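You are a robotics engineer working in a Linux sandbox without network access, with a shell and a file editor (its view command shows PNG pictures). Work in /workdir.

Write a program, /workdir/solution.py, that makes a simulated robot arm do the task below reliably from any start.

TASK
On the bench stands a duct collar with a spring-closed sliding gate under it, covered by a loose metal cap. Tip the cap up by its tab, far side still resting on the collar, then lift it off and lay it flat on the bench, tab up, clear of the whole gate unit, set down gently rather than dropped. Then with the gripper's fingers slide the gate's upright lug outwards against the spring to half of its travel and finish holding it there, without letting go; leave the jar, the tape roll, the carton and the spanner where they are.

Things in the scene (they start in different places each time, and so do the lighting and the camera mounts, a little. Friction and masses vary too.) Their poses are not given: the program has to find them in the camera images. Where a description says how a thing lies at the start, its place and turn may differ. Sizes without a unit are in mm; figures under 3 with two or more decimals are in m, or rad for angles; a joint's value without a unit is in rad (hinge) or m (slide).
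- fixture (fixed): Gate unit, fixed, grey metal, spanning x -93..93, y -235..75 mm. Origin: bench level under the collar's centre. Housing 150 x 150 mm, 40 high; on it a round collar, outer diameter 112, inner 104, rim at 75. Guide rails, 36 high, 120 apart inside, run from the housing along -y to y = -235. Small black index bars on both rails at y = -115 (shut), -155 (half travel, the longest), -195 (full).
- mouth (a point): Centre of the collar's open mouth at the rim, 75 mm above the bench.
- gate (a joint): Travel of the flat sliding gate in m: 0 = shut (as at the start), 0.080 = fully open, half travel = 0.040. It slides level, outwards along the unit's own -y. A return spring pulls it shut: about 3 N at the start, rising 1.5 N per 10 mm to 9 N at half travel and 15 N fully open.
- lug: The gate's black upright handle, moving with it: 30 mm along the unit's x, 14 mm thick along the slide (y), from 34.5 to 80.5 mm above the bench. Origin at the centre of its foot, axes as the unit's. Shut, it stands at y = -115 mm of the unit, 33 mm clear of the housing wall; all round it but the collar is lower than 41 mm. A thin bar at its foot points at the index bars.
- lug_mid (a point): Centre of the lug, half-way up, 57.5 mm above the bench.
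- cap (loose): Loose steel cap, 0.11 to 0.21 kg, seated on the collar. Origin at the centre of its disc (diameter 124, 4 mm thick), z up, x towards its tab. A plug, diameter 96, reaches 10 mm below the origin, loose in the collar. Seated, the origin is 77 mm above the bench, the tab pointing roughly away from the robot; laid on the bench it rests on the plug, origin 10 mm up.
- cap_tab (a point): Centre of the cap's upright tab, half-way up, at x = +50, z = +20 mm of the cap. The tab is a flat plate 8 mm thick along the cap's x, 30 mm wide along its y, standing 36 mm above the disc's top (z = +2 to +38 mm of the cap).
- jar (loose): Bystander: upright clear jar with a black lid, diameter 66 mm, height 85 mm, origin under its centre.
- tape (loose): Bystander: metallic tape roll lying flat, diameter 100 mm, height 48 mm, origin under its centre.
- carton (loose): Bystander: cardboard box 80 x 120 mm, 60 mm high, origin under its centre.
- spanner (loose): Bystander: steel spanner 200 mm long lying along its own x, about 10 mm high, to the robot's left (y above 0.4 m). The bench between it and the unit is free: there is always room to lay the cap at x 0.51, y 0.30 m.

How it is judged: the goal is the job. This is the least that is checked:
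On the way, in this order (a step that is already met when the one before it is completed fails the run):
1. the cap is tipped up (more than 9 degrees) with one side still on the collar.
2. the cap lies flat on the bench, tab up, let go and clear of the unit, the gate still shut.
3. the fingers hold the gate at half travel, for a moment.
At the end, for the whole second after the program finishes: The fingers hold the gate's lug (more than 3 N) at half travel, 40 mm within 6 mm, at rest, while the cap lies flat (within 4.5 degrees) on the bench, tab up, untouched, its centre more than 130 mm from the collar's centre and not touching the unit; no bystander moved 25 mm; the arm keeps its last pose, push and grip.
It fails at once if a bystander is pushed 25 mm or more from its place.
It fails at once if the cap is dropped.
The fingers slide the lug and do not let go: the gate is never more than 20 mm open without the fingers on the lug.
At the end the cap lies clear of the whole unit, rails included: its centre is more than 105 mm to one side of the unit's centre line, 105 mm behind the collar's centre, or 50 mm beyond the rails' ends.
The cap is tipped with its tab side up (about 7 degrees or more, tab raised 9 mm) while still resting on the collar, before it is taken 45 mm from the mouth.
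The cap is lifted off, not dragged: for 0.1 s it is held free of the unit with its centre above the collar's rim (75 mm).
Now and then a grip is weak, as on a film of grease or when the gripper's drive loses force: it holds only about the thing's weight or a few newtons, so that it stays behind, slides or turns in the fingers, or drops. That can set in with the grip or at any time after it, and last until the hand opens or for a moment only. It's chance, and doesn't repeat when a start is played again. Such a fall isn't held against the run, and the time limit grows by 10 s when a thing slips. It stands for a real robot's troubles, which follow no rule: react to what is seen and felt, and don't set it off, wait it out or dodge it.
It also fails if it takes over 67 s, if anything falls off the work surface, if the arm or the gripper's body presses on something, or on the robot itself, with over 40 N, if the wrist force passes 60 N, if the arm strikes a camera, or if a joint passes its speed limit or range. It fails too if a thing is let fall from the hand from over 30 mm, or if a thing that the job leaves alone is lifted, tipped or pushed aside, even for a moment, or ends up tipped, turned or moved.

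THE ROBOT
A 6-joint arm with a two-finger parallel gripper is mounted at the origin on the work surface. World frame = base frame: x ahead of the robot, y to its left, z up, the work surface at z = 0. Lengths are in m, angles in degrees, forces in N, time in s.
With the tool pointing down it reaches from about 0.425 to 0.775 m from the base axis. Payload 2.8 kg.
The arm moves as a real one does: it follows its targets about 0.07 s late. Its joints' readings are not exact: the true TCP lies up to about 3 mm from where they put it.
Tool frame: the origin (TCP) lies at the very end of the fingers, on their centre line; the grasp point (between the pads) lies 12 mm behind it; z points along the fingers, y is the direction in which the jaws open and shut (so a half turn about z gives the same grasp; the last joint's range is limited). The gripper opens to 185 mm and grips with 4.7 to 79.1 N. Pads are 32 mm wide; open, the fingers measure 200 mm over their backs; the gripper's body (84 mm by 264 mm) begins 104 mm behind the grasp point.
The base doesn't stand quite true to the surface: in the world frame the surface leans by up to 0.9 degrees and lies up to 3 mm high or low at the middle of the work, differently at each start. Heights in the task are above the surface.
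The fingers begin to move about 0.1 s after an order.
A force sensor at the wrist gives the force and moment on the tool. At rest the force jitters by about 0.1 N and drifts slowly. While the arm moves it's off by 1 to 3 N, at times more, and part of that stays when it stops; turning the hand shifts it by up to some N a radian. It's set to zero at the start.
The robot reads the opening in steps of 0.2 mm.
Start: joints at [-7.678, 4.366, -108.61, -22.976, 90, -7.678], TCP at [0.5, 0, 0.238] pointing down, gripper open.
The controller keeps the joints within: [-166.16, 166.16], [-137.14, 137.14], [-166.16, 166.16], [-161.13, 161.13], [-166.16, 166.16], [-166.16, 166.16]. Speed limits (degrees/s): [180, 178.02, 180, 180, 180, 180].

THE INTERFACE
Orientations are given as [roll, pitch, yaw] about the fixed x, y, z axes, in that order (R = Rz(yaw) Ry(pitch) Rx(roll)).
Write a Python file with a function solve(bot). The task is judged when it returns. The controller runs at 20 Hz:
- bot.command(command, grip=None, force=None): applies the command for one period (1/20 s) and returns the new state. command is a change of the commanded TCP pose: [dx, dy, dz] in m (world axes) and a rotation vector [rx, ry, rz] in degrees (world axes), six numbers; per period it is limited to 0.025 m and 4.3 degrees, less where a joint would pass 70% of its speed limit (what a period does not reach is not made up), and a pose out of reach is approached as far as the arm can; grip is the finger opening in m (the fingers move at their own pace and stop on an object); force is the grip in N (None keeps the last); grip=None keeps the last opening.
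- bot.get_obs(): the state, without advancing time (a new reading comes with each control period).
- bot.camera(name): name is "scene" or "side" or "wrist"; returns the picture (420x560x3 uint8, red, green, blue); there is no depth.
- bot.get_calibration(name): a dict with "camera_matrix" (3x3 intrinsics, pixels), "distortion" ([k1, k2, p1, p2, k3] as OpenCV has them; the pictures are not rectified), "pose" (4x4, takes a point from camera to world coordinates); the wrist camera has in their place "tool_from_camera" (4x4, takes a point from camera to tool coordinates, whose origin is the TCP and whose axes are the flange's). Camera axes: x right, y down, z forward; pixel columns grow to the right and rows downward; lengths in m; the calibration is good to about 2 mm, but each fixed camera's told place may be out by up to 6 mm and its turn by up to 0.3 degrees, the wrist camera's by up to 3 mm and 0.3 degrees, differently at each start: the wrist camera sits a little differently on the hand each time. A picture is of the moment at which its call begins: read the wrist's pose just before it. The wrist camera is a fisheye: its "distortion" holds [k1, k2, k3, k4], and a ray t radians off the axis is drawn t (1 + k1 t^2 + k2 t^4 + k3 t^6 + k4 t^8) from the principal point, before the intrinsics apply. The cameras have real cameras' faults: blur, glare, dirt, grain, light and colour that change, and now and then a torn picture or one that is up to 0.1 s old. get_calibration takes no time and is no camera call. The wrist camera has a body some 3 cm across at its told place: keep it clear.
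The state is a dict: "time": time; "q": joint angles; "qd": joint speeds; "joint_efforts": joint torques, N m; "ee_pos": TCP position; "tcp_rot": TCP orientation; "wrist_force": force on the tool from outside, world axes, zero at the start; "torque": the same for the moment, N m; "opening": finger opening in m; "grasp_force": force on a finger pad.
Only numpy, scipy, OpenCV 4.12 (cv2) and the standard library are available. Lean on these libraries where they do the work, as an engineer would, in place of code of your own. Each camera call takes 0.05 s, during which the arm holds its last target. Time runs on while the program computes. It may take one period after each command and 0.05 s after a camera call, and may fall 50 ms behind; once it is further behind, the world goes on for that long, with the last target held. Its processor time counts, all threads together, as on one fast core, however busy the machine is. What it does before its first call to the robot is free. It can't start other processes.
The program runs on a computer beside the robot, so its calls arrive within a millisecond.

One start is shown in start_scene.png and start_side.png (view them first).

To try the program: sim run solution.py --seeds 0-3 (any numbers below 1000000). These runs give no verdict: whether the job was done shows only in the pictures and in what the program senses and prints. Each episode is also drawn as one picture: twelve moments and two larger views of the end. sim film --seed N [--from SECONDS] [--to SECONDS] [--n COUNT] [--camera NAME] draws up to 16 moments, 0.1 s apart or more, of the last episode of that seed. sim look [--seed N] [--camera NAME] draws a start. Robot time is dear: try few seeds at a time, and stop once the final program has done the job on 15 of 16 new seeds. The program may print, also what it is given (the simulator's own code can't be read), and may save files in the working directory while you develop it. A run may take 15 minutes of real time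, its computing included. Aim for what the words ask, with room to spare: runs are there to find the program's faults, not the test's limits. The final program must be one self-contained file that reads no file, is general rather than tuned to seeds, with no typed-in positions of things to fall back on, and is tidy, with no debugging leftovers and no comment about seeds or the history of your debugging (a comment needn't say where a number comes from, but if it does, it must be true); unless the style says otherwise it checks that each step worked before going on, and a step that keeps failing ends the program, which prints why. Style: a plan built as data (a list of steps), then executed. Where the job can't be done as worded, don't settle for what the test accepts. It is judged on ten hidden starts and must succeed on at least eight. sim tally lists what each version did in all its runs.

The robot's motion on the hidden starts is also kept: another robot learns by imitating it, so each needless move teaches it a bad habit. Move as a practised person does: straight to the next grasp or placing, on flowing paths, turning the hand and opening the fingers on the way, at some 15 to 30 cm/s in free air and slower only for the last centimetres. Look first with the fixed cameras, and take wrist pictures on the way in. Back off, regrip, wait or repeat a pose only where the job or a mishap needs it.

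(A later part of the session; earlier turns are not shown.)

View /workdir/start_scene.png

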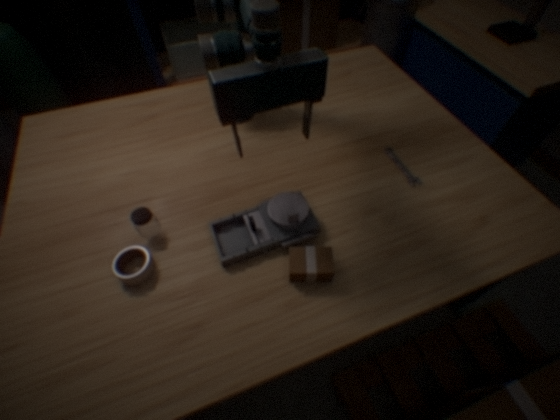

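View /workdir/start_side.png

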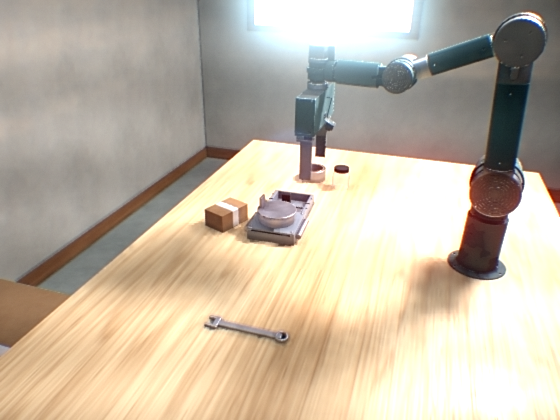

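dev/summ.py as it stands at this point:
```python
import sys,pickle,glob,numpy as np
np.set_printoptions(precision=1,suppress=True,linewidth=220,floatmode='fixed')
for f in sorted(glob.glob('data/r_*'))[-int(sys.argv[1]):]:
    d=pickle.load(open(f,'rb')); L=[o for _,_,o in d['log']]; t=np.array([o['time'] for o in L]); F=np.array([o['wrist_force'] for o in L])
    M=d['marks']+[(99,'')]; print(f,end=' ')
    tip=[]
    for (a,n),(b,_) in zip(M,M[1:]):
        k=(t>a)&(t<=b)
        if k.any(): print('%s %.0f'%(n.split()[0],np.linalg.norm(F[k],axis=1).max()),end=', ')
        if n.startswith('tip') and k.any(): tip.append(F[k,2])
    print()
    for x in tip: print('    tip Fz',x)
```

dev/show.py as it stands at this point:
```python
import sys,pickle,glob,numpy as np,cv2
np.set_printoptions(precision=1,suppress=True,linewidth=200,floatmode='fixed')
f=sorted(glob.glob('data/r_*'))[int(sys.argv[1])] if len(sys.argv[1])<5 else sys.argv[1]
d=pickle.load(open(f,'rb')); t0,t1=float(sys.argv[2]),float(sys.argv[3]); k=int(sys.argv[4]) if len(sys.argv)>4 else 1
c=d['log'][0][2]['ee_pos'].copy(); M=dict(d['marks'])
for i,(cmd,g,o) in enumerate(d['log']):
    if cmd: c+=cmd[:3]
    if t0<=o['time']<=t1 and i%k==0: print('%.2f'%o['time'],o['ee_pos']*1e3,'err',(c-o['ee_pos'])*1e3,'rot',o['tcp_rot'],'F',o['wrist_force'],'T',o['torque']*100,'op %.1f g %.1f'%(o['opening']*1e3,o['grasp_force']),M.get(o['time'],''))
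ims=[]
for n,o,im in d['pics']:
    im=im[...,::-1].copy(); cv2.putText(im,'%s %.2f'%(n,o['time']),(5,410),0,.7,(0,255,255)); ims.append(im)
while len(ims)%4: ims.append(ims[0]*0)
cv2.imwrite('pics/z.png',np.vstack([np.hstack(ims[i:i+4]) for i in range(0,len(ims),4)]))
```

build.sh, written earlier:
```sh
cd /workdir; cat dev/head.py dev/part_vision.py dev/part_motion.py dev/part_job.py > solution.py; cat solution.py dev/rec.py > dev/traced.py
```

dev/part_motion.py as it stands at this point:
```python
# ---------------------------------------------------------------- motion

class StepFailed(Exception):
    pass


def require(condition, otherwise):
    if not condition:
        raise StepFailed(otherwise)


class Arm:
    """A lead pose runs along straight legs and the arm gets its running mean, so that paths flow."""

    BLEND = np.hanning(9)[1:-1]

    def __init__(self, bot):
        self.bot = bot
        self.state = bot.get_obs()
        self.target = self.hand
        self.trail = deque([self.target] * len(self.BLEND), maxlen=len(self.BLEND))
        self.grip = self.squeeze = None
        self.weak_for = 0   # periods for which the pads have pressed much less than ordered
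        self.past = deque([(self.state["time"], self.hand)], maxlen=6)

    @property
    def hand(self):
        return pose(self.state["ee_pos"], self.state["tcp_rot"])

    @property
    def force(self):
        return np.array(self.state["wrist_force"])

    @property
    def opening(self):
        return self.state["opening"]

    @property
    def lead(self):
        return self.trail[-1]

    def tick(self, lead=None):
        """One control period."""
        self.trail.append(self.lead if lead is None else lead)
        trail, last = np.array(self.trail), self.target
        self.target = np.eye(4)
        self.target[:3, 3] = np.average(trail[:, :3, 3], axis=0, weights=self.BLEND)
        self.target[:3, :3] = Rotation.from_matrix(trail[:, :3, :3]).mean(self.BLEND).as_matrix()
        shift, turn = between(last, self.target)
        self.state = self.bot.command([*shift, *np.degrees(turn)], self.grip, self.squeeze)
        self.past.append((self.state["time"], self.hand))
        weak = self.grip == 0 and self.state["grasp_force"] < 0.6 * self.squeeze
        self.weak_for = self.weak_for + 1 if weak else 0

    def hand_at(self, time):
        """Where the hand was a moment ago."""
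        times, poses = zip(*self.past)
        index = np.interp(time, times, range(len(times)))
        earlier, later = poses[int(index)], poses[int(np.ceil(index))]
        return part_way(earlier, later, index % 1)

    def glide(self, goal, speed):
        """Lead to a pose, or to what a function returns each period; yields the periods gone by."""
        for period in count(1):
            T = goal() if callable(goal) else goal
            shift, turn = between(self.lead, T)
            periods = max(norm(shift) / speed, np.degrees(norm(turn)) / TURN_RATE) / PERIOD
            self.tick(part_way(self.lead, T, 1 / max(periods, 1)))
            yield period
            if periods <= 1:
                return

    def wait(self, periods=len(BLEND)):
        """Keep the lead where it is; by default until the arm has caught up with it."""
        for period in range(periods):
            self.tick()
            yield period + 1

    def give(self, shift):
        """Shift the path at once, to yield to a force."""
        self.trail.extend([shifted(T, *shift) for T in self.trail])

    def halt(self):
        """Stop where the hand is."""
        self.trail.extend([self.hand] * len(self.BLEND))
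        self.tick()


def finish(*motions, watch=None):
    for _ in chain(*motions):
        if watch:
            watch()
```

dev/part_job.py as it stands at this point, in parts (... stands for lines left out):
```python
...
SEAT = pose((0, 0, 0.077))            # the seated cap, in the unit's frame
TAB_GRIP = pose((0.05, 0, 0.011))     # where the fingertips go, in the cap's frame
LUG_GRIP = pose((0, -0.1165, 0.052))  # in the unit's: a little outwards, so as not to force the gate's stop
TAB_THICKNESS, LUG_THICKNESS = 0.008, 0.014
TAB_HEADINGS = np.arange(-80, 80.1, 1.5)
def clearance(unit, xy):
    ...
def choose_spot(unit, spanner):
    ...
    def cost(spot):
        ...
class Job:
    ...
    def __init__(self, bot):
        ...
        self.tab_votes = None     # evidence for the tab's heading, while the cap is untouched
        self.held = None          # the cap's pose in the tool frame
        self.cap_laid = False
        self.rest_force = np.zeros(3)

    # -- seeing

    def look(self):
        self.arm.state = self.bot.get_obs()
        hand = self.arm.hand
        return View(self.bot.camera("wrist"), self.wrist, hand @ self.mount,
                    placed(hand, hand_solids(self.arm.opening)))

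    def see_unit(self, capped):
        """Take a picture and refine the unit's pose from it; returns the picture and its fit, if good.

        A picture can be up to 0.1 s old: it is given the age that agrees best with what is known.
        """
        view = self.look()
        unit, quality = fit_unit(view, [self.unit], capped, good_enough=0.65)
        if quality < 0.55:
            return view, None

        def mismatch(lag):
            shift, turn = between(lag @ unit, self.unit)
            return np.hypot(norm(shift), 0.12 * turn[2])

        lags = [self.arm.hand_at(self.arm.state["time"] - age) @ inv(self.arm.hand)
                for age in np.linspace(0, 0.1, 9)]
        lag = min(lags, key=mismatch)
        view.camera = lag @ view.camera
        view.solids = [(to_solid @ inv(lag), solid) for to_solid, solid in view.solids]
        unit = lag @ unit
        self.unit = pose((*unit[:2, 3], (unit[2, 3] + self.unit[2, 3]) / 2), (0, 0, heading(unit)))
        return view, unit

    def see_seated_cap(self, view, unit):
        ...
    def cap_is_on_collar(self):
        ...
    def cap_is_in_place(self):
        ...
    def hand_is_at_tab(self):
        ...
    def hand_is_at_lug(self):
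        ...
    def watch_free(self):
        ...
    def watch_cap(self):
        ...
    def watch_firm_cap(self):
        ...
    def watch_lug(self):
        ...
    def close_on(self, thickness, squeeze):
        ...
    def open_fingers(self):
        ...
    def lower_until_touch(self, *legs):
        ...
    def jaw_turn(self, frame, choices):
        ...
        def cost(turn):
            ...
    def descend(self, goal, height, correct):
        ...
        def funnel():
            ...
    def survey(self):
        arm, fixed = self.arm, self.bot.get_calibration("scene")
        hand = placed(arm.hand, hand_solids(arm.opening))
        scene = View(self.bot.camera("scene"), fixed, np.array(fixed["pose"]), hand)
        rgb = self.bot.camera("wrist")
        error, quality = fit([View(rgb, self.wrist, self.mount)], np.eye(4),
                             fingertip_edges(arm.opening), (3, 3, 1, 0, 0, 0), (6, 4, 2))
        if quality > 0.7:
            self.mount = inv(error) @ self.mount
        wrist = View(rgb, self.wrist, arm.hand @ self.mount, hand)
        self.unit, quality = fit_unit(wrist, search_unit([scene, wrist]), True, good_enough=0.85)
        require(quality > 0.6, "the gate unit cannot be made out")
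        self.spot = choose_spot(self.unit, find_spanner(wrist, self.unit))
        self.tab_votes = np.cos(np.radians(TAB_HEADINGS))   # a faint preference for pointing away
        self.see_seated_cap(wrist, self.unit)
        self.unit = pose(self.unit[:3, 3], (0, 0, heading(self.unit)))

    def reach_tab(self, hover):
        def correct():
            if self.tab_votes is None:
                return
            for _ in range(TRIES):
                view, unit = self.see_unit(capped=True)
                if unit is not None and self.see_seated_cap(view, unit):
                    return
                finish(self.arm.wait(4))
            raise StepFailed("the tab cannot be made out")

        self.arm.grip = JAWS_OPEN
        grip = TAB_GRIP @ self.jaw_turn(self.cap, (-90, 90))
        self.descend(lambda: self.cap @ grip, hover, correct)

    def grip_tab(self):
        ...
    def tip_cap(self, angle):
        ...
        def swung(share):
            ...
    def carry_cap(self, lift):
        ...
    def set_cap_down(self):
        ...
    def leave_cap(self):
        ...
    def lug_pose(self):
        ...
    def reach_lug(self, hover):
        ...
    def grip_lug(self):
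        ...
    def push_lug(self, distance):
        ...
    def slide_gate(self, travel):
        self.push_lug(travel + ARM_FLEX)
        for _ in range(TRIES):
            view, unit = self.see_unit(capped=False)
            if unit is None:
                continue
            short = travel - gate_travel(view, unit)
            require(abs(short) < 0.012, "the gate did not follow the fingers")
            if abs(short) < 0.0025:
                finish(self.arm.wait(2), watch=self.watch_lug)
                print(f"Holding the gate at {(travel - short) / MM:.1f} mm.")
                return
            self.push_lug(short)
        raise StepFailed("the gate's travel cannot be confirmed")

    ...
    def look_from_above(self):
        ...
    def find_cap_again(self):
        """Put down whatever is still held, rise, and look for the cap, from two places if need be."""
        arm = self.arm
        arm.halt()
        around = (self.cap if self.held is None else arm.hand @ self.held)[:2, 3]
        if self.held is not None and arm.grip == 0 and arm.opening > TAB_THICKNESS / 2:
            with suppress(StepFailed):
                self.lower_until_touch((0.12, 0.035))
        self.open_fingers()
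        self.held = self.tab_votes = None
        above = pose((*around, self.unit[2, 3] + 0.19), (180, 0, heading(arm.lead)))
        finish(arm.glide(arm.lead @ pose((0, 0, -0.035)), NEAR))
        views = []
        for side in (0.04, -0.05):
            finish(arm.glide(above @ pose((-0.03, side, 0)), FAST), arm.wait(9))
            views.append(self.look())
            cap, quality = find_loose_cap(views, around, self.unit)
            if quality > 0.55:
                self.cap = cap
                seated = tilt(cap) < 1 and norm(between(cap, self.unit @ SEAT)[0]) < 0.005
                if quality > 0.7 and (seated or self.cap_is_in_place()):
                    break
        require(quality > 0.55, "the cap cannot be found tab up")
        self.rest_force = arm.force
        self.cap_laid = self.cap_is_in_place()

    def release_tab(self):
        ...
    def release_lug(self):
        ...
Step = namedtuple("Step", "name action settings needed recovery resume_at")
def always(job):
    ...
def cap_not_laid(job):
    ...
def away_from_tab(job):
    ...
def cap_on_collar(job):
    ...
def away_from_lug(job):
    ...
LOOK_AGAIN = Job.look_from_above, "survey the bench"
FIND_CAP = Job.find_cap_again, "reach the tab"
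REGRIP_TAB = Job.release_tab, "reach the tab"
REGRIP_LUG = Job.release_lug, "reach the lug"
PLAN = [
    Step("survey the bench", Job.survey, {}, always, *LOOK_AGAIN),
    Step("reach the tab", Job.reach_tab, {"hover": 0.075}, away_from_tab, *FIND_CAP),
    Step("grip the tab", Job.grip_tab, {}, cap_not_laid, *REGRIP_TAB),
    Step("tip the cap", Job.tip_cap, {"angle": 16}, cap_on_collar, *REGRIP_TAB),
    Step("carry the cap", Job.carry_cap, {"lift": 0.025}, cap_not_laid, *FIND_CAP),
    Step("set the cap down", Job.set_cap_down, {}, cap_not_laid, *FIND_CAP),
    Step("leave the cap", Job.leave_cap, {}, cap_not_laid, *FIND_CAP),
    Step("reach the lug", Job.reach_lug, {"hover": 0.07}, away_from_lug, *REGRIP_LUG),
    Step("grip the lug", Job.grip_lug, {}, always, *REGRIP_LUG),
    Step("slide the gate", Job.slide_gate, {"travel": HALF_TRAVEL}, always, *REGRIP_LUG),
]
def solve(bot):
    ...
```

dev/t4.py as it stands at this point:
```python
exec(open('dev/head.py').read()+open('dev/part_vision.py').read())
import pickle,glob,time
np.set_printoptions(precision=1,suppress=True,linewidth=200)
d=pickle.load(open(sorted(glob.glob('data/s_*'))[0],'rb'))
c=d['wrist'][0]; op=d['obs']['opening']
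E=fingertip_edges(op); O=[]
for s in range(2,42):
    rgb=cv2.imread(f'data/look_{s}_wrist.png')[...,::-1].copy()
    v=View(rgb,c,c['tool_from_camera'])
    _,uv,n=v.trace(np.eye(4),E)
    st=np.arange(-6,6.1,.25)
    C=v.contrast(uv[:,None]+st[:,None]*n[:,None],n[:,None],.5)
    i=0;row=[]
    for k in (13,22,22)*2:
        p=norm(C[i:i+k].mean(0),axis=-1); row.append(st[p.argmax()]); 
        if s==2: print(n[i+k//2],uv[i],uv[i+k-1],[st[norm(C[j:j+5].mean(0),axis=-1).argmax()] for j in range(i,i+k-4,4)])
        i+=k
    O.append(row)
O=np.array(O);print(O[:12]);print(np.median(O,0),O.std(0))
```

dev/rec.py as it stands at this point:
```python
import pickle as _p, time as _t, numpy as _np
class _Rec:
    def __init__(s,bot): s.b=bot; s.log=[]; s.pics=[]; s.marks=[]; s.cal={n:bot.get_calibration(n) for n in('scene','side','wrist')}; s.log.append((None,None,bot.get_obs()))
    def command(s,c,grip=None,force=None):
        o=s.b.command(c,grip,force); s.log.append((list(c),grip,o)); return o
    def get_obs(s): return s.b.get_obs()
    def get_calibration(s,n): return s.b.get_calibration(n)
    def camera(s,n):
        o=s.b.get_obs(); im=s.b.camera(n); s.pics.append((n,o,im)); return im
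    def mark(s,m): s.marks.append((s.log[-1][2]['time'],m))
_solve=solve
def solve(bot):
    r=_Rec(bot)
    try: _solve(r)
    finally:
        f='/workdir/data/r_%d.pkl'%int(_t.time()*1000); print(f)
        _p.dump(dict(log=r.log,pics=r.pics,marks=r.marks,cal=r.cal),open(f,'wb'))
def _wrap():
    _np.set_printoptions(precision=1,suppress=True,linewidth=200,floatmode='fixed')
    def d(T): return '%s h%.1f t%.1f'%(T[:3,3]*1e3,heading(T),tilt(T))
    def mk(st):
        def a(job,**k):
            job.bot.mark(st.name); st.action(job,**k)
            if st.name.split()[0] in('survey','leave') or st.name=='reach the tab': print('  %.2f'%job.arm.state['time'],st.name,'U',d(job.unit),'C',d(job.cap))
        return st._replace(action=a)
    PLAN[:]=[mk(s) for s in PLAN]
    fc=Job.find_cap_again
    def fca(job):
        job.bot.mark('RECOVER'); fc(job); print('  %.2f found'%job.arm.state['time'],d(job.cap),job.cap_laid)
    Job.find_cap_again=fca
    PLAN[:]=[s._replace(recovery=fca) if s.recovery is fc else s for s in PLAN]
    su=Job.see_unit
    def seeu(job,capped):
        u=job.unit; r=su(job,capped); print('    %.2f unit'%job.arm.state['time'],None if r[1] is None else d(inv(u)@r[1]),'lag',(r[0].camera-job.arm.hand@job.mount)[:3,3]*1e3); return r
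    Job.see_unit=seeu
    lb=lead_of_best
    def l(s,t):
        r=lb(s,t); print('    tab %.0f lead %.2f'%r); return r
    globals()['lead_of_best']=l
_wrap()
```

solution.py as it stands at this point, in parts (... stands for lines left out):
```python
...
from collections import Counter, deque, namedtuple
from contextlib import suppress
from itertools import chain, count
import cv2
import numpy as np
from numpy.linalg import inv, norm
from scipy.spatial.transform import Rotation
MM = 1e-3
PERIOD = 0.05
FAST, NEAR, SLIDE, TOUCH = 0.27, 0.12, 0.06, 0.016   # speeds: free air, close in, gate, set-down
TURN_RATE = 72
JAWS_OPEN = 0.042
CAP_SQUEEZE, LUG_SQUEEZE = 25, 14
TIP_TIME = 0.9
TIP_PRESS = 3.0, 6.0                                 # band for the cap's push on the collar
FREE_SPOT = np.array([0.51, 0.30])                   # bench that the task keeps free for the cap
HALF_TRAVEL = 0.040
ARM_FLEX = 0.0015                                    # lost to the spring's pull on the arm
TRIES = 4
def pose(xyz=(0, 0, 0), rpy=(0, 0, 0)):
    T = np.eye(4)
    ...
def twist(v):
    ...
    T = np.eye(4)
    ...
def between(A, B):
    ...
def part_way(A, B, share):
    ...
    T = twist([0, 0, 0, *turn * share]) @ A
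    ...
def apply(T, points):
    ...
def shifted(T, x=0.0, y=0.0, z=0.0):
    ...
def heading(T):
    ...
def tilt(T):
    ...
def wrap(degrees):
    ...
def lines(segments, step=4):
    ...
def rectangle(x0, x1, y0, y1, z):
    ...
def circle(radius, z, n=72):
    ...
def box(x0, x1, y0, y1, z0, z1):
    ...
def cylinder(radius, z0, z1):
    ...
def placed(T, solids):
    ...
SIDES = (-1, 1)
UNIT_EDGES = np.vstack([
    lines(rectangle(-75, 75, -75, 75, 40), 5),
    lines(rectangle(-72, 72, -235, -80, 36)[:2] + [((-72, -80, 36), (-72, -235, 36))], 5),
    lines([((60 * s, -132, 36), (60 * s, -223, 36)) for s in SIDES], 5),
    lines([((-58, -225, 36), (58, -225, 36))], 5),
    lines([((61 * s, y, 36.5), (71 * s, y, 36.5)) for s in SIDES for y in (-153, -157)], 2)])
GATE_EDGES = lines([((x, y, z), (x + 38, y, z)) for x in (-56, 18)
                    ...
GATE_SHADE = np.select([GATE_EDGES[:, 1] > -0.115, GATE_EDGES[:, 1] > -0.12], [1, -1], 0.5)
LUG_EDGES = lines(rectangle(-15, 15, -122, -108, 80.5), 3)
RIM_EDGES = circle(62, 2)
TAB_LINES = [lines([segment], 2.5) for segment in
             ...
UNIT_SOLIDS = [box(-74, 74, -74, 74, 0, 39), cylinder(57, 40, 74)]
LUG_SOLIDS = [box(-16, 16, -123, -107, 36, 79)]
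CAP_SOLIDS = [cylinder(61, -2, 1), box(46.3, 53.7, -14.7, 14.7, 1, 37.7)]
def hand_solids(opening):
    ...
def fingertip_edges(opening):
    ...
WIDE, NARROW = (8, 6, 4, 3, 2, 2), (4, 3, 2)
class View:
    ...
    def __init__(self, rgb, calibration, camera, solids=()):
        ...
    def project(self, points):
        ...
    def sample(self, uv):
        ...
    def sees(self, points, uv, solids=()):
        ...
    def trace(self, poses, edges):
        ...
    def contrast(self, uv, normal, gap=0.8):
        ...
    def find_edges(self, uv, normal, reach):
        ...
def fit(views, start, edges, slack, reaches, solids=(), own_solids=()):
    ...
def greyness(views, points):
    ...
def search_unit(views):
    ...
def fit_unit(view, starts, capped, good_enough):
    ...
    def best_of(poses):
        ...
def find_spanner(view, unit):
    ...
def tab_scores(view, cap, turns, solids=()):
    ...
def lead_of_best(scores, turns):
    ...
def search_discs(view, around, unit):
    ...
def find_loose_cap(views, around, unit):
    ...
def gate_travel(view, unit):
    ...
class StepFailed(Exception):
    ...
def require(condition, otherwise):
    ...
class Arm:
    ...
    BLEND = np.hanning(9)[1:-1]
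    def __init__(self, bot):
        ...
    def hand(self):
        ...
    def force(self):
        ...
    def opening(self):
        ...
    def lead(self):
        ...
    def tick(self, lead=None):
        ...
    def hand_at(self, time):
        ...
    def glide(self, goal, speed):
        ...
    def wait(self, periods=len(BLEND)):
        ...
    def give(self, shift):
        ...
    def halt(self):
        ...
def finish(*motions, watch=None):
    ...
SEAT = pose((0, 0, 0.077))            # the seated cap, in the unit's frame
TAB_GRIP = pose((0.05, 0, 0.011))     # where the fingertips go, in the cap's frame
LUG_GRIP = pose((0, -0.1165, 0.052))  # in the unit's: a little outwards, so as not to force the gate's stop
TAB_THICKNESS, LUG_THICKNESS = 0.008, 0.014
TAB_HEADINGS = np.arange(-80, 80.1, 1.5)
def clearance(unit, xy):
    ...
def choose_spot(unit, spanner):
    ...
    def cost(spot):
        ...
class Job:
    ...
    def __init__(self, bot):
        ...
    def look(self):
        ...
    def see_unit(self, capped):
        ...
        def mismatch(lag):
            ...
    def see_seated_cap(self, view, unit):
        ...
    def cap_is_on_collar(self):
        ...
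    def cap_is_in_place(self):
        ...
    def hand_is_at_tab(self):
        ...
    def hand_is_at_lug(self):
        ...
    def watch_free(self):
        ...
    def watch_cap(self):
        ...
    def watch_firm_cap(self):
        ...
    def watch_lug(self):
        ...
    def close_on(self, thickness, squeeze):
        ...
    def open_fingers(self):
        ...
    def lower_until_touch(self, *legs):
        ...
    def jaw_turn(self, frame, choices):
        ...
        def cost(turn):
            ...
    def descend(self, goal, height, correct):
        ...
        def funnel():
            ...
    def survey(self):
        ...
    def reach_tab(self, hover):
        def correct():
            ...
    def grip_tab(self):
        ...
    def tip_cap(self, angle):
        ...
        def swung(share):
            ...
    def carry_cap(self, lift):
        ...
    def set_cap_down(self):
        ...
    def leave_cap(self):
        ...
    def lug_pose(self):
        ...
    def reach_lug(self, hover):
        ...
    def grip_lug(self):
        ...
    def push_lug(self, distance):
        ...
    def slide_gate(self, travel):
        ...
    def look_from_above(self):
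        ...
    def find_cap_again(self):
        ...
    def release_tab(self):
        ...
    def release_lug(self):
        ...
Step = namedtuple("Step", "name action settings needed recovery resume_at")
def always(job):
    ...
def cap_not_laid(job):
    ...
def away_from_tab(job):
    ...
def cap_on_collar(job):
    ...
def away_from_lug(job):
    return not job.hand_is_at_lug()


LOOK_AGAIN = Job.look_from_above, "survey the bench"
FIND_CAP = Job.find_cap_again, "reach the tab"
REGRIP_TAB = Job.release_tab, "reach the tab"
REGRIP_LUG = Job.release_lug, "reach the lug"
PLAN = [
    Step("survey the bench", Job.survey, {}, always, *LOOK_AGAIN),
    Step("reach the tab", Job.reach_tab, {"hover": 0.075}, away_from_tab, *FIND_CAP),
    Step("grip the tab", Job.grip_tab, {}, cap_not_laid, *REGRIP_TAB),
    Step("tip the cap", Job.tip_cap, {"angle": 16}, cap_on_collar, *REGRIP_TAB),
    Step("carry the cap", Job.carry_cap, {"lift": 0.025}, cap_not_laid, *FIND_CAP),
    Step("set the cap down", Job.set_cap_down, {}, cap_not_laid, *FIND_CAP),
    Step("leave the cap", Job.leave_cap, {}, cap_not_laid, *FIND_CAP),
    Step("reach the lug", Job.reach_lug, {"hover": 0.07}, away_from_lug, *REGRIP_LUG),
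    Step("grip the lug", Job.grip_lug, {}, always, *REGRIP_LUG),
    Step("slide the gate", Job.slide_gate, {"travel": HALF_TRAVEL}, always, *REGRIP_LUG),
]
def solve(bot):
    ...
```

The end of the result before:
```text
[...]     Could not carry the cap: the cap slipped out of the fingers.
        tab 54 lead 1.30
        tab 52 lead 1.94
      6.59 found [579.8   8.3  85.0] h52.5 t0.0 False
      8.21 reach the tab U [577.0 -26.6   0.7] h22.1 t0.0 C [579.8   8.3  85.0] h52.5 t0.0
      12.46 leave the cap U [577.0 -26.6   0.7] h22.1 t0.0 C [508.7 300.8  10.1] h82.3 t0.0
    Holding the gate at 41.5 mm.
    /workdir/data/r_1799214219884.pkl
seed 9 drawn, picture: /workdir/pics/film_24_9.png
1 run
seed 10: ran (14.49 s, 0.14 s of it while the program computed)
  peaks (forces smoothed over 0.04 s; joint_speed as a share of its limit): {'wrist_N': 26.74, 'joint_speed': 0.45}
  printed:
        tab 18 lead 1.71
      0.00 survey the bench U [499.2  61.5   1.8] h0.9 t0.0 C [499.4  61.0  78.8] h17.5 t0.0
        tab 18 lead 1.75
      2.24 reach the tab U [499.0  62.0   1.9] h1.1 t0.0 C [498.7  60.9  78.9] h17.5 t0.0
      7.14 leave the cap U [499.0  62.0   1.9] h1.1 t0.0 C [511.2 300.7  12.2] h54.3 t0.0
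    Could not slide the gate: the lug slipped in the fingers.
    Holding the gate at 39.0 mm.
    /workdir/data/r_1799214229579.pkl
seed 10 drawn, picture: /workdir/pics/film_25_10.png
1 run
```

```bash
cd /workdir; python3 dev/summ.py 4; python3 dev/show.py data/r_1799214204113.pkl 3.8 5.2 | cut -c1-170; sim film --seed 7 --from 3.8 --to 11.5 --n 16 --camera side
```

View /workdir/pics/z.png

```text
data/r_1799214188351.pkl reach 2, grip 3, tip 4, grip 3, tip 5, carry 4, set 11, leave 6, reach 3, grip 1, slide 29, 
    tip Fz [ 1.8  2.0  2.2  2.7  2.6  2.8  2.6  2.5  3.2  2.9 -0.1  0.1  0.4  0.6  0.4  0.4  1.8  1.4  0.2 -0.9 -0.8 -0.5  0.8 -0.4 -0.1 -1.0 -0.7 -1.5 -1.2 -0.2 -0.0  0.1]
    tip Fz [1.8 1.5 0.1 1.1 1.4 2.6 2.9 3.2 3.6 3.4 3.6 3.5 3.4 3.7 3.7 3.8 3.0 2.9 2.6 3.3 3.6 3.7]
data/r_1799214204113.pkl reach 3, grip 3, tip 5, carry 25, RECOVER 7, reach 3, grip 2, carry 4, set 7, leave 5, reach 3, grip 2, slide 20, 
    tip Fz [-0.5 -0.9 -0.9  1.9  2.5  3.3  3.6  3.3  3.5  4.1  4.0  4.0  4.1  4.4  4.9  4.6  4.7  4.2  3.9  4.2  4.0  3.7]
data/r_1799214219884.pkl reach 2, grip 3, tip 4, carry 4, RECOVER 16, reach 3, grip 4, carry 5, set 3, leave 3, reach 3, grip 2, slide 10, 
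    tip Fz [1.8 1.7 2.0 1.8 1.8 2.1 2.2 2.5 2.7 2.7 2.6 2.5 2.8 2.3 2.2 2.6 2.5 2.7 2.7 2.7 3.2 3.5]
data/r_1799214229579.pkl reach 2, grip 3, tip 5, carry 5, set 10, leave 8, reach 5, grip 5, slide 24, grip 1, slide 27, 
    tip Fz [1.9 1.9 2.0 3.1 3.6 3.9 4.2 4.5 4.4 4.5 4.6 4.5 4.7 4.5 4.6 4.6 4.2 3.2 3.3 3.5 4.2 4.7]
3.84 [605.5  70.8 117.9] err [-0.6 -1.0 -1.1] rot [164.2  -0.2  82.3] F [-2.3  0.3  3.6] T [ 3.6 74.3  3.3] op 7.9 g 25.1 
3.89 [605.2  70.7 118.3] err [-0.4 -0.9 -0.5] rot [164.0  -0.2  82.2] F [-2.1  0.7  3.7] T [12.5 72.7  2.4] op 7.9 g 25.1 
3.94 [605.1  70.6 118.2] err [-0.3 -0.8  1.8] rot [164.0  -0.2  82.2] F [-2.2  1.0  2.5] T [18.4 88.1  2.0] op 7.9 g 25.1 
3.99 [604.9  70.4 118.7] err [-0.0 -0.7  5.1] rot [164.1  -0.2  82.2] F [-0.2  0.9  1.3] T [16.2 48.5  1.8] op 7.9 g 25.0 
4.04 [603.2  70.2 119.5] err [ 1.6 -0.4  9.2] rot [164.4  -0.1  82.1] F [-0.9  0.8 -3.1] T [ 7.4 48.4  1.9] op 7.9 g 25.0 
4.09 [601.9  70.1 122.4] err [ 2.8  0.2 11.1] rot [164.6  -0.1  82.1] F [-2.1  0.4 -3.3] T [ 7.1 54.9  2.8] op 7.9 g 25.0 
4.14 [601.8  70.2 127.6] err [2.2 2.0 9.5] rot [164.6  -0.1  81.9] F [-2.1 -1.2 -1.1] T [-1.8 46.9  0.9] op 7.9 g 25.0 
4.19 [601.9  71.4 132.8] err [0.5 5.4 6.1] rot [164.6  -0.1  81.4] F [-1.2 -2.0 -0.1] T [-10.3  36.8   0.3] op 7.9 g 25.0 
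4.24 [601.0  74.8 136.1] err [-1.2  9.7  2.7] rot [164.9  -0.3  80.2] F [-1.3 -1.9  0.7] T [-11.4  36.7  -1.9] op 10.7 g 0.0 
4.29 [599.1  80.7 137.2] err [-2.8 14.1  0.2] rot [165.6  -0.5  78.2] F [ 6.2 -4.3  3.4] T [-122.8 -211.8   -3.9] op 11.8 g 5.9 
4.34 [599.1  88.0 140.1] err [-6.9 18.7 -4.6] rot [166.0  -0.7  75.6] F [18.4 -9.3 14.7] T [-236.5 -536.0    3.9] op 12.5 g 11.8 RECOVER
4.39 [599.6  96.8 143.0] err [-0.5 -8.8 -3.0] rot [166.4  -1.0  73.6] F [5.2 4.6 2.7] T [ -58.8 -125.8   23.3] op 13.3 g 16.0 
4.44 [601.1  96.2 145.0] err [-2.0 -8.2 -5.0] rot [165.9  -1.0  75.2] F [0.2 2.0 1.0] T [20.4 30.9  7.4] op 12.7 g 0.0 
4.49 [600.5  91.9 144.1] err [-1.4 -3.8 -4.3] rot [165.8  -0.9  75.6] F [-1.2 -1.0  0.3] T [-7.1 38.5 -1.4] op 8.6 g 0.0 
4.54 [599.3  90.1 142.3] err [-0.2 -2.1 -3.2] rot [165.9  -0.8  75.6] F [-1.9 -0.2 -0.3] T [ 2.9 44.1 -1.1] op 3.0 g 0.0 
4.59 [599.2  89.6 141.4] err [-0.1 -1.6 -3.3] rot [165.9  -0.7  75.6] F [-1.6  0.5 -0.1] T [ 7.9 40.6  1.1] op 1.1 g 0.0 
4.64 [599.5  89.5 140.6] err [-0.4 -1.5 -3.7] rot [165.9  -0.8  75.7] F [-1.5  0.8  0.2] T [10.3 35.8  1.9] op 0.4 g 0.0 
4.69 [599.7  89.3 139.3] err [-0.6 -1.3 -3.5] rot [165.9  -0.8  75.7] F [-1.1  0.4  0.3] T [ 9.2 34.9  2.2] op 4.5 g 0.0 
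4.74 [599.6  89.1 137.8] err [-0.6 -1.1 -2.6] rot [165.9  -0.7  75.7] F [-1.2  0.5 -0.2] T [ 9.7 37.3  1.8] op 12.2 g 0.0 
4.79 [599.4  88.8 136.3] err [-0.3 -0.8 -1.5] rot [166.0  -0.7  75.6] F [-1.5  0.5 -0.0] T [10.0 38.8  1.4] op 20.8 g 0.0 
4.84 [599.2  88.5 135.5] err [-0.2 -0.5 -0.4] rot [166.0  -0.7  75.6] F [-1.3  0.4 -0.3] T [ 7.4 36.8  0.9] op 29.9 g 0.0 
4.89 [599.2  88.4 135.3] err [-0.4 -0.3  0.7] rot [166.0  -0.7  75.6] F [-1.4  0.5  0.3] T [ 9.2 38.0  1.3] op 37.6 g 0.0 
4.94 [599.2  88.3 135.3] err [-0.9 -0.1  2.8] rot [166.0  -0.7  75.6] F [-1.3  0.5 -0.8] T [ 9.8 38.4  0.3] op 40.4 g 0.0 
4.99 [598.9  88.2 136.2] err [-1.5  0.1  5.6] rot [166.1  -0.7  75.6] F [-0.8  0.6 -0.4] T [ 8.7 34.3  2.3] op 41.5 g 0.0 
5.04 [597.4  88.2 138.1] err [-1.2  0.5  8.6] rot [166.2  -0.7  75.6] F [-0.8  0.7 -1.5] T [ 8.8 38.2  1.9] op 41.9 g 0.0 
5.09 [595.6  88.0 142.0] err [-0.8  0.9 10.3] rot [166.3  -0.6  75.6] F [-1.2  0.9 -1.1] T [ 9.4 37.7  1.0] op 41.9 g 0.0 
5.14 [593.7  87.9 147.3] err [-0.3  1.1 10.7] rot [166.4  -0.6  75.6] F [-1.3  0.1 -0.2] T [ 9.0 35.3  2.0] op 41.9 g 0.0 
5.19 [591.4  87.9 152.6] err [ 0.7  0.6 11.0] rot [166.6  -0.6  75.6] F [-1.7 -0.4 -0.0] T [ 5.3 40.3  0.7] op 42.1 g 0.0 
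picture: /workdir/pics/part_1_7.png
```

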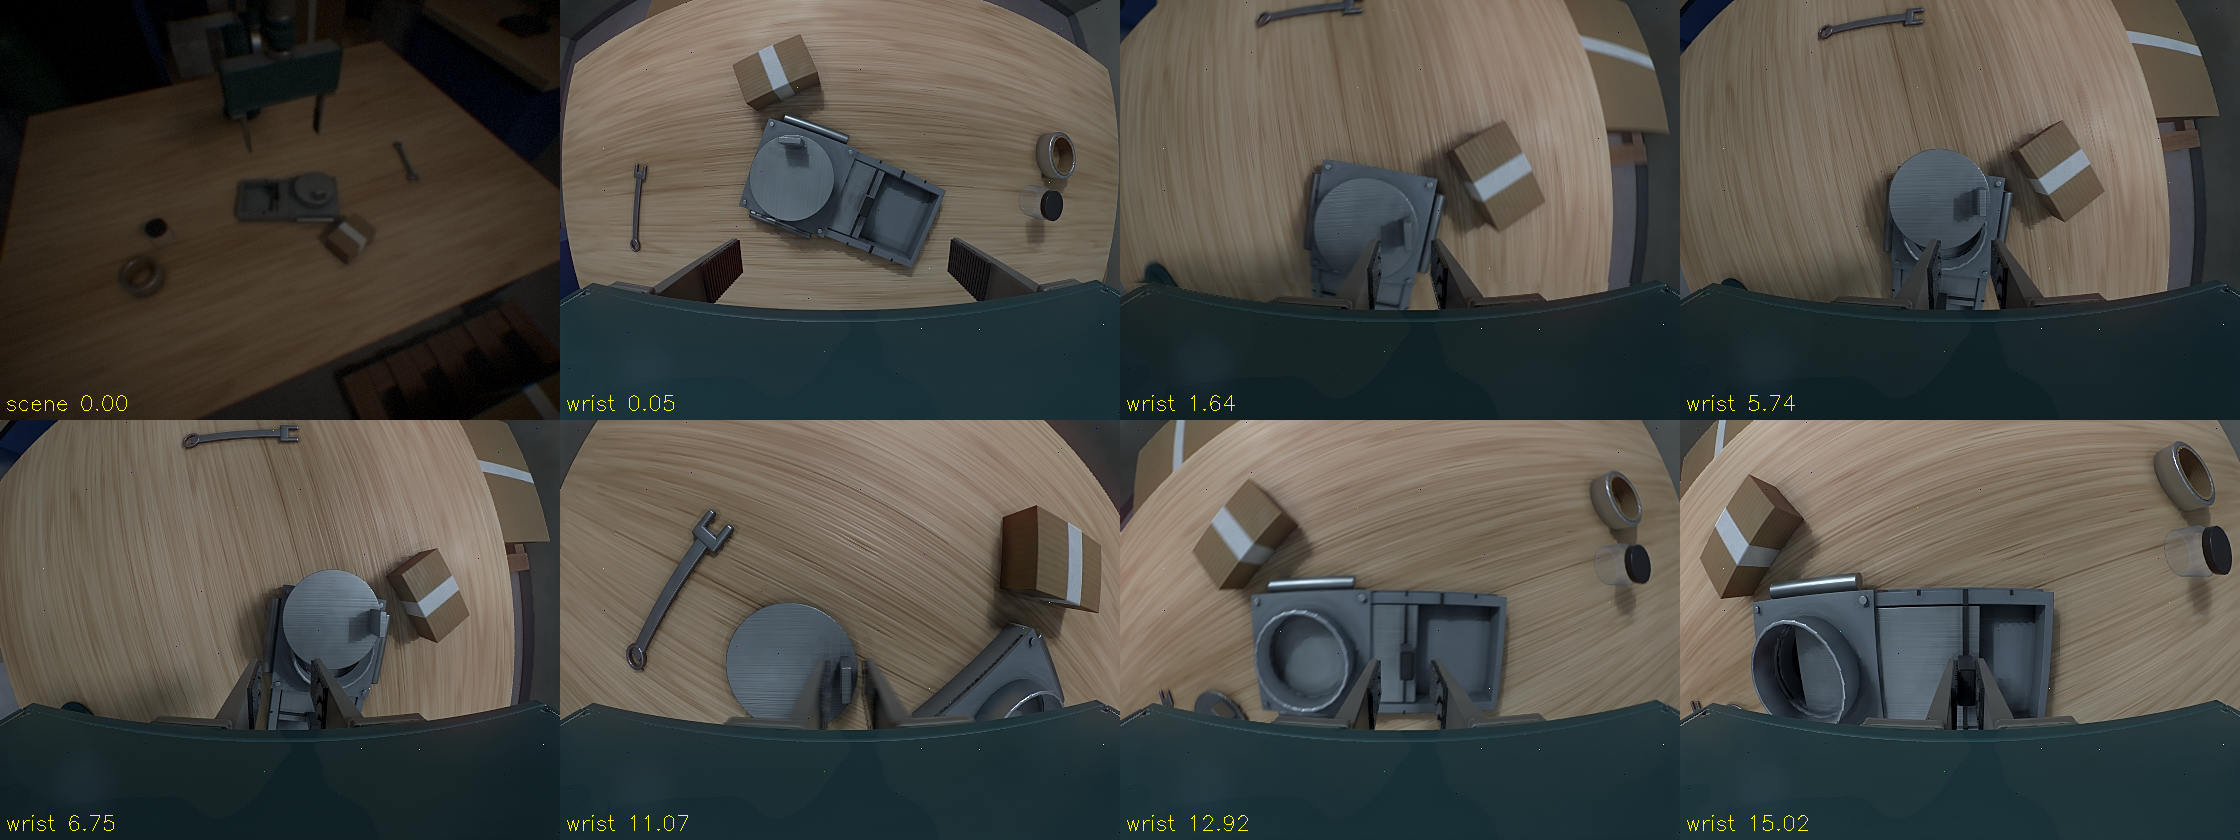

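```bash
cd /workdir; python3 - <<'E'
exec(open('dev/ed.py').read())
edit('dev/part_motion.py',('        """Stop where the hand is."""','        self.tick()\n\n\ndef finish'),'''        """Stop, taking back a few millimetres of the way that the hand has still to go."""
        behind = norm(between(self.target, self.hand)[0])
        self.trail.extend([part_way(self.target, self.hand, 0.006 / max(behind, 0.006))] * len(self.BLEND))
''')
edit('dev/part_job.py',
('    def look(self)','        """Take a picture and'),'''    def wrist_picture(self, still):
        """One picture or, when all is still, the median of three, which sheds grain and tears."""
        if not still:
            return self.bot.camera("wrist")
        a, b, c = (self.bot.camera("wrist") for _ in range(3))
        return np.maximum(np.minimum(a, b), np.minimum(np.maximum(a, b), c))

    def look(self, still=False):
        self.arm.state = self.bot.get_obs()
        hand = self.arm.hand
        return View(self.wrist_picture(still), self.wrist, hand @ self.mount,
                    placed(hand, hand_solids(self.arm.opening)))

    def see_unit(self, capped, still=False):
''',
'''        view = self.look()
        unit, quality = fit_unit''','''        view = self.look(still)
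        unit, quality = fit_unit''',
'rgb = self.bot.camera("wrist")','rgb = self.wrist_picture(still=True)',
'view, unit = self.see_unit(capped=False)','view, unit = self.see_unit(capped=False, still=True)',
'views.append(self.look())','views.append(self.look(still=True))',
'''        grip = TAB_GRIP @ self.jaw_turn(self.cap, (-90, 90))
        self.descend(lambda: self.cap @ grip, hover, correct)
''','''        turn = self.jaw_turn(self.cap, (-90, 90))
        self.descend(lambda: lean_at_most(self.cap @ TAB_GRIP, 25) @ turn, hover, correct)
''')
edit('dev/part_vision.py','def wrap(','''def lean_at_most(T, degrees):
    upright = pose(T[:3, 3], (0, 0, heading(T)))
    return part_way(upright, T, degrees / max(tilt(T), degrees))


def wrap(''')
edit('dev/rec.py','def seeu(job,capped):','def seeu(job,capped,still=False):','su(job,capped)','su(job,capped,still)')
E
sh dev/build.sh; sim run dev/traced.py --seeds 100-107 | grep -v "drawn\|peaks\|printed"; python3 dev/summ.py 8
```

```text
seed 100: ran (13.47 s, 0.28 s of it while the program computed)
        tab -0 lead 1.94
      0.00 survey the bench U [543.1 -58.4   0.6] h-20.4 t0.0 C [544.5 -58.0  77.6] h-0.5 t0.0
        1.98 unit [ 0.8  1.8 -0.7] h-0.0 t0.2 lag [-0.1  0.9  3.0]
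        tab -0 lead 1.73
      2.67 reach the tab U [544.4 -56.9   0.2] h-20.5 t0.0 C [545.1 -57.1  77.2] h-0.5 t0.0
      7.97 leave the cap U [544.4 -56.9   0.2] h-20.5 t0.0 C [511.2 300.0   9.5] h-55.5 t0.1
        9.82 unit [ 0.4 -1.4  0.9] h-0.0 t0.1 lag [0.0 0.0 0.0]
        11.93 unit [-0.3  0.4 -0.6] h0.1 t0.3 lag [-0.0 -0.0  0.0]
    Holding the gate at 42.0 mm.
    /workdir/data/r_1799214292483.pkl
seed 101: ran (14.14 s, 0.29 s of it while the program computed)
        tab -5 lead 1.51
      0.00 survey the bench U [657.6 -66.8  -0.1] h1.9 t0.0 C [656.4 -65.2  76.9] h-5.0 t0.0
        1.94 unit [0.4 0.3 0.6] h-0.3 t0.2 lag [0.0 0.0 0.0]
        tab -5 lead 1.61
      2.64 reach the tab U [658.0 -66.5   0.2] h1.5 t0.0 C [656.8 -65.5  77.2] h-5.0 t0.0
      8.49 leave the cap U [658.0 -66.5   0.2] h1.5 t0.0 C [511.4 300.8   4.6] h-46.7 t0.1
        10.49 unit [-0.1 -0.1 -0.5] h0.2 t0.2 lag [-0.0  0.0  0.0]
        12.59 unit [-0.2  0.6 -0.1] h0.1 t0.2 lag [-0.0  0.0  0.0]
    Holding the gate at 40.5 mm.
    /workdir/data/r_1799214292188.pkl
seed 102: ran (12.55 s, 0.15 s of it while the program computed)
        tab -4 lead 2.82
      0.00 survey the bench U [501.3  29.4  -2.9] h-5.7 t0.0 C [501.1  28.8  74.1] h-3.5 t0.0
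        1.85 unit [-0.0  0.6 -0.4] h-0.2 t0.2 lag [0.0 0.0 0.0]
        tab -4 lead 1.97
      2.55 reach the tab U [501.3  29.9  -3.2] h-5.8 t0.0 C [501.3  29.4  73.8] h-3.5 t0.0
      7.30 leave the cap U [501.3  29.9  -3.2] h-5.8 t0.0 C [511.8 301.2   8.1] h-49.7 t0.0
        8.90 unit [ 0.3  0.1 -0.1] h0.0 t0.1 lag [-0.0  0.0 -0.0]
        11.00 unit [-0.4  0.1 -0.3] h0.1 t0.1 lag [-0.0 -0.0 -0.0]
    Holding the gate at 39.0 mm.
    /workdir/data/r_1799214292101.pkl
seed 103: ran (13.62 s, 0.27 s of it while the program computed)
        tab 24 lead 2.47
      0.00 survey the bench U [449.7 -37.5  -2.9] h15.1 t0.0 C [449.4 -37.6  74.1] h23.5 t0.0
        1.67 unit [-0.4  0.8 -0.5] h0.3 t0.1 lag [0.3 0.3 1.1]
        tab 24 lead 1.83
      2.37 reach the tab U [449.1 -36.9  -3.2] h15.3 t0.0 C [449.1 -36.9  73.8] h23.5 t0.0
      7.87 leave the cap U [449.1 -36.9  -3.2] h15.3 t0.0 C [511.9 299.8   5.8] h64.4 t0.0
        9.97 unit [0.8 0.3 0.1] h-0.2 t0.1 lag [0.1 1.4 0.7]
        12.07 unit [-0.6 -0.7 -0.4] h0.1 t0.2 lag [-0.0 -0.0 -0.0]
    Holding the gate at 40.0 mm.
    /workdir/data/r_1799214293520.pkl
seed 104: ran (12.43 s, 0.13 s of it while the program computed)
        tab 4 lead 1.89
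      0.00 survey the bench U [615.7 136.7   0.6] h7.3 t0.0 C [615.9 137.1  77.6] h4.0 t0.0
        1.78 unit [-0.3  1.2  0.9] h0.2 t0.1 lag [-0.6 -1.2  2.7]
        tab 2 lead 1.52
      2.48 reach the tab U [615.2 137.9   1.1] h7.5 t0.0 C [615.4 138.1  78.1] h2.5 t0.0
      7.28 leave the cap U [615.2 137.9   1.1] h7.5 t0.0 C [509.6 302.1  12.5] h50.0 t0.0
        8.78 unit [ 0.3 -0.1 -1.0] h-0.2 t0.1 lag [-0.0 -0.0  0.0]
        10.88 unit [ 0.1  0.6 -0.8] h-0.0 t0.0 lag [ 0.0 -0.0  0.0]
    Holding the gate at 39.5 mm.
    /workdir/data/r_1799214301252.pkl
seed 105: ran (12.23 s, 0.13 s of it while the program computed)
        tab 12 lead 1.64
      0.00 survey the bench U [495.8 137.8   3.5] h10.1 t0.0 C [495.7 137.7  80.5] h11.5 t0.0
        1.68 unit [-0.2  0.2 -0.0] h0.2 t0.1 lag [ 0.0 -0.6  0.9]
        tab 12 lead 1.62
      2.38 reach the tab U [495.6 138.0   3.4] h10.3 t0.0 C [495.1 137.6  80.4] h11.5 t0.0
      7.13 leave the cap U [495.6 138.0   3.4] h10.3 t0.0 C [480.3 301.1  13.3] h55.9 t0.1
        8.58 unit [ 0.2 -0.4  2.1] h0.4 t0.1 lag [0.0 0.0 0.0]
        10.68 unit [-0.5  0.8 -1.0] h-0.6 t0.1 lag [ 0.0 -0.0  0.0]
    Holding the gate at 41.0 mm.
    /workdir/data/r_1799214301700.pkl
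seed 106: ran (14.12 s, 0.27 s of it while the program computed)
        tab 1 lead 1.80
      0.00 survey the bench U [470.0 -84.5  -2.1] h15.1 t0.0 C [469.1 -85.5  74.9] h1.0 t0.0
        1.97 unit [ 0.2 -0.7 -0.2] h0.2 t0.2 lag [2.7 3.6 6.9]
        tab 1 lead 3.02
      2.67 reach the tab U [470.3 -85.1  -2.2] h15.4 t0.0 C [470.3 -85.4  74.8] h1.0 t0.0
      8.22 leave the cap U [470.3 -85.1  -2.2] h15.4 t0.0 C [511.3 300.4  10.7] h53.2 t0.0
        10.47 unit [ 3.0 -1.3 -0.1] h-1.1 t0.1 lag [0.2 1.4 0.9]
        12.57 unit [-3.6  1.4  0.6] h0.9 t0.2 lag [ 0.0 -0.0  0.0]
    Holding the gate at 41.5 mm.
    /workdir/data/r_1799214302354.pkl
seed 107: ran (13.49 s, 0.14 s of it while the program computed)
        tab 22 lead 1.46
      0.00 survey the bench U [579.6 -73.9   0.7] h-2.8 t0.0 C [579.3 -74.3  77.7] h22.0 t0.0
        1.54 unit [ 0.0 -0.2  0.0] h0.2 t0.1 lag [-0.4  0.6  1.2]
        tab 20 lead 1.75
      2.24 reach the tab U [579.6 -74.1   0.7] h-2.7 t0.0 C [579.3 -74.5  77.7] h20.5 t0.0
      7.79 leave the cap U [579.6 -74.1   0.7] h-2.7 t0.0 C [481.5 250.3   7.7] h53.9 t0.0
        9.84 unit [-0.3  0.9 -0.9] h-0.3 t0.1 lag [-0.3  2.9  1.8]
        11.94 unit [-0.5 -1.0 -0.5] h0.1 t0.3 lag [-0.0 -0.0 -0.0]
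    Holding the gate at 39.0 mm.
    /workdir/data/r_1799214302919.pkl
8 run
data/r_1799214292101.pkl reach 2, grip 1, tip 5, carry 4, set 7, leave 4, reach 4, grip 1, slide 30, 
    tip Fz [2.0 1.7 1.6 2.9 3.6 4.2 4.0 4.6 4.7 4.5 4.5 4.7 4.4 4.5 3.7 3.6 3.7 3.2 3.2 3.3 4.0 4.0]
data/r_1799214292188.pkl reach 3, grip 3, tip 5, carry 5, set 8, leave 6, reach 3, grip 3, slide 18, 
    tip Fz [ 0.0 -2.0 -1.7 -1.8 -2.0 -1.4 -0.2  0.8  2.1  2.4  3.6  3.2  3.5  3.4  4.0  4.2  3.9  4.2  4.1  4.1  4.0  4.4]
data/r_1799214292483.pkl reach 2, grip 3, tip 5, carry 4, set 11, leave 8, reach 4, grip 1, slide 25, 
    tip Fz [1.8 1.8 2.3 3.0 3.3 2.9 3.8 4.2 3.7 4.5 4.4 4.8 4.6 4.6 4.4 4.8 4.8 4.5 4.1 3.8 3.7 3.9]
data/r_1799214293520.pkl reach 2, grip 3, tip 4, carry 4, set 10, leave 8, reach 4, grip 3, slide 12, 
    tip Fz [ 0.4  0.2 -0.6 -0.3  1.4  2.5  2.6  3.0  3.2  3.6  4.1  3.6  3.5  4.3  4.0  3.9  3.0  2.8  0.9  0.3  1.8  3.1  3.6]
data/r_1799214301252.pkl reach 2, grip 2, tip 5, carry 5, set 11, leave 10, reach 3, grip 5, slide 27, 
    tip Fz [ 0.2 -0.3  0.9  1.8  2.3  3.0  3.6  3.6  3.0  3.2  3.3  2.8  3.0  2.8  3.0  3.7  3.8  3.8  4.1  4.5  5.0  4.4]
data/r_1799214301700.pkl reach 2, grip 2, tip 6, carry 5, set 11, leave 10, reach 3, grip 3, slide 21, 
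    tip Fz [1.6 1.5 2.1 3.2 3.5 4.2 4.7 4.3 4.7 5.2 4.9 5.0 5.4 5.2 5.2 4.8 4.4 3.5 4.2 3.7 4.1 4.4]
data/r_1799214302354.pkl reach 2, grip 2, tip 5, carry 5, set 9, leave 7, reach 5, grip 2, slide 12, 
    tip Fz [ 1.0 -0.1 -0.9 -0.6  0.2  1.8  3.1  3.4  3.7  4.0  4.3  4.2  4.0  3.8  3.9  3.3  2.3  1.3  1.6  3.2  3.6  4.3]
data/r_1799214302919.pkl reach 2, grip 2, tip 5, carry 5, set 10, leave 8, reach 3, grip 2, slide 18, 
    tip Fz [0.9 0.8 1.6 2.0 2.6 3.2 3.9 3.6 3.7 3.5 4.2 4.2 3.5 3.8 4.5 3.9 3.7 3.8 4.0 4.0 4.5 4.4]
```

```bash
cd /workdir; cat > dev/t9.py <<'E'
exec(open('solution.py').read())
import pickle
d=pickle.load(open('data/r_1799214302919.pkl','rb')); c=d['cal']['wrist']; _,o,rgb=d['pics'][1]; H=pose(o['ee_pos'],o['tcp_rot'])
v=View(rgb,c,H@c['tool_from_camera'],placed(H,hand_solids(.185))); P=find_spanner(v,pose((.58,-.074,0)))
im=rgb[...,::-1].copy()
for p in v.project(np.c_[P,0*P[:,0]]): im[int(p[1]),int(p[0])]=(0,0,255)
L=[o for _,_,o in d['log']]; t=np.array([o['time'] for o in L]); X=np.array([o['ee_pos'] for o in L]); s=norm(np.diff(X,axis=0),axis=1)/np.diff(t)
g=np.full((420,1400,3),255,'u1')
for y in(.1,.2,.3): cv2.line(g,(0,int(400-y*1200)),(1400,int(400-y*1200)),(200,200,200))
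cv2.polylines(g,[np.c_[t[1:]*100,400-s*1200].astype('i4')],0,(255,0,0)); cv2.polylines(g,[np.c_[t*100,400-X[:,2]*1200].astype('i4')],0,(0,160,0))
for a,n in d['marks']: cv2.putText(g,n.split()[0],(int(a*100),15),0,.4,(0,0,0))
cv2.imwrite('pics/z.png',np.hstack([im,g]))
E
python3 dev/t9.py; . dev/inj.sh; inj 18 "carry the cap" 0.42 0.3 drop; inj 19 "carry the cap" 0.45 0.3 drop; inj 20 "carry the cap" 0.40 0.3 drop
```

View /workdir/pics/z.png

```text
seed 18: ran (11.2 s, 0.3 s of it while the program computed)
  peaks (forces smoothed over 0.04 s; joint_speed as a share of its limit): {'wrist_N': 11.65, 'joint_speed': 0.46}
  printed:
        tab -16 lead 2.17
      0.00 survey the bench U [552.6  61.8   1.9] h-18.8 t0.0 C [552.8  62.0  78.9] h-15.5 t0.0
        tab -16 lead 2.15
      2.33 reach the tab U [552.2  62.9   1.5] h-18.8 t0.0 C [552.4  62.8  78.5] h-15.5 t0.0
    Could not carry the cap: the cap slipped out of the fingers.
        tab -66 lead 1.58
      6.08 found [566.5 233.3  12.0] h-66.0 t0.0 True
    Holding the gate at 41.0 mm.
    /workdir/data/r_1799214333611.pkl
seed 18 drawn, picture: /workdir/pics/film_34_18.png
1 run
seed 19: ran (10.85 s, 0.3 s of it while the program computed)
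  peaks (forces smoothed over 0.04 s; joint_speed as a share of its limit): {'wrist_N': 23.82, 'joint_speed': 0.43}
  printed:
        tab -32 lead 1.86
      0.00 survey the bench U [581.8  85.6   0.5] h-32.5 t0.0 C [580.7  85.9  77.5] h-32.0 t0.0
        tab -32 lead 1.54
      2.13 reach the tab U [580.8  87.1   0.6] h-32.6 t0.0 C [580.1  87.3  77.6] h-32.0 t0.0
    Could not carry the cap: the cap slipped out of the fingers.
        tab -111 lead 1.37
      5.78 found [585.0 317.4  12.6] h-111.0 t0.0 True
    Holding the gate at 41.0 mm.
    /workdir/data/r_1799214343432.pkl
seed 19 drawn, picture: /workdir/pics/film_35_19.png
1 run
seed 20: ran (11.67 s, 0.28 s of it while the program computed)
  peaks (forces smoothed over 0.04 s; joint_speed as a share of its limit): {'wrist_N': 10.39, 'joint_speed': 0.43}
  printed:
        tab -0 lead 1.19
      0.00 survey the bench U [639.2 -95.7   3.9] h-23.7 t0.0 C [638.8 -95.8  80.9] h-0.5 t0.0
        tab -2 lead 1.70
      2.52 reach the tab U [639.8 -95.6   3.7] h-24.3 t0.0 C [639.1 -95.4  80.7] h-2.0 t0.0
    Could not carry the cap: the cap slipped out of the fingers.
        tab -78 lead 1.56
      6.17 found [623.9  84.4   8.6] h-78.0 t0.0 True
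    Holding the gate at 39.0 mm.
    /workdir/data/r_1799214354695.pkl
seed 20 drawn, picture: /workdir/pics/film_36_20.png
1 run
```

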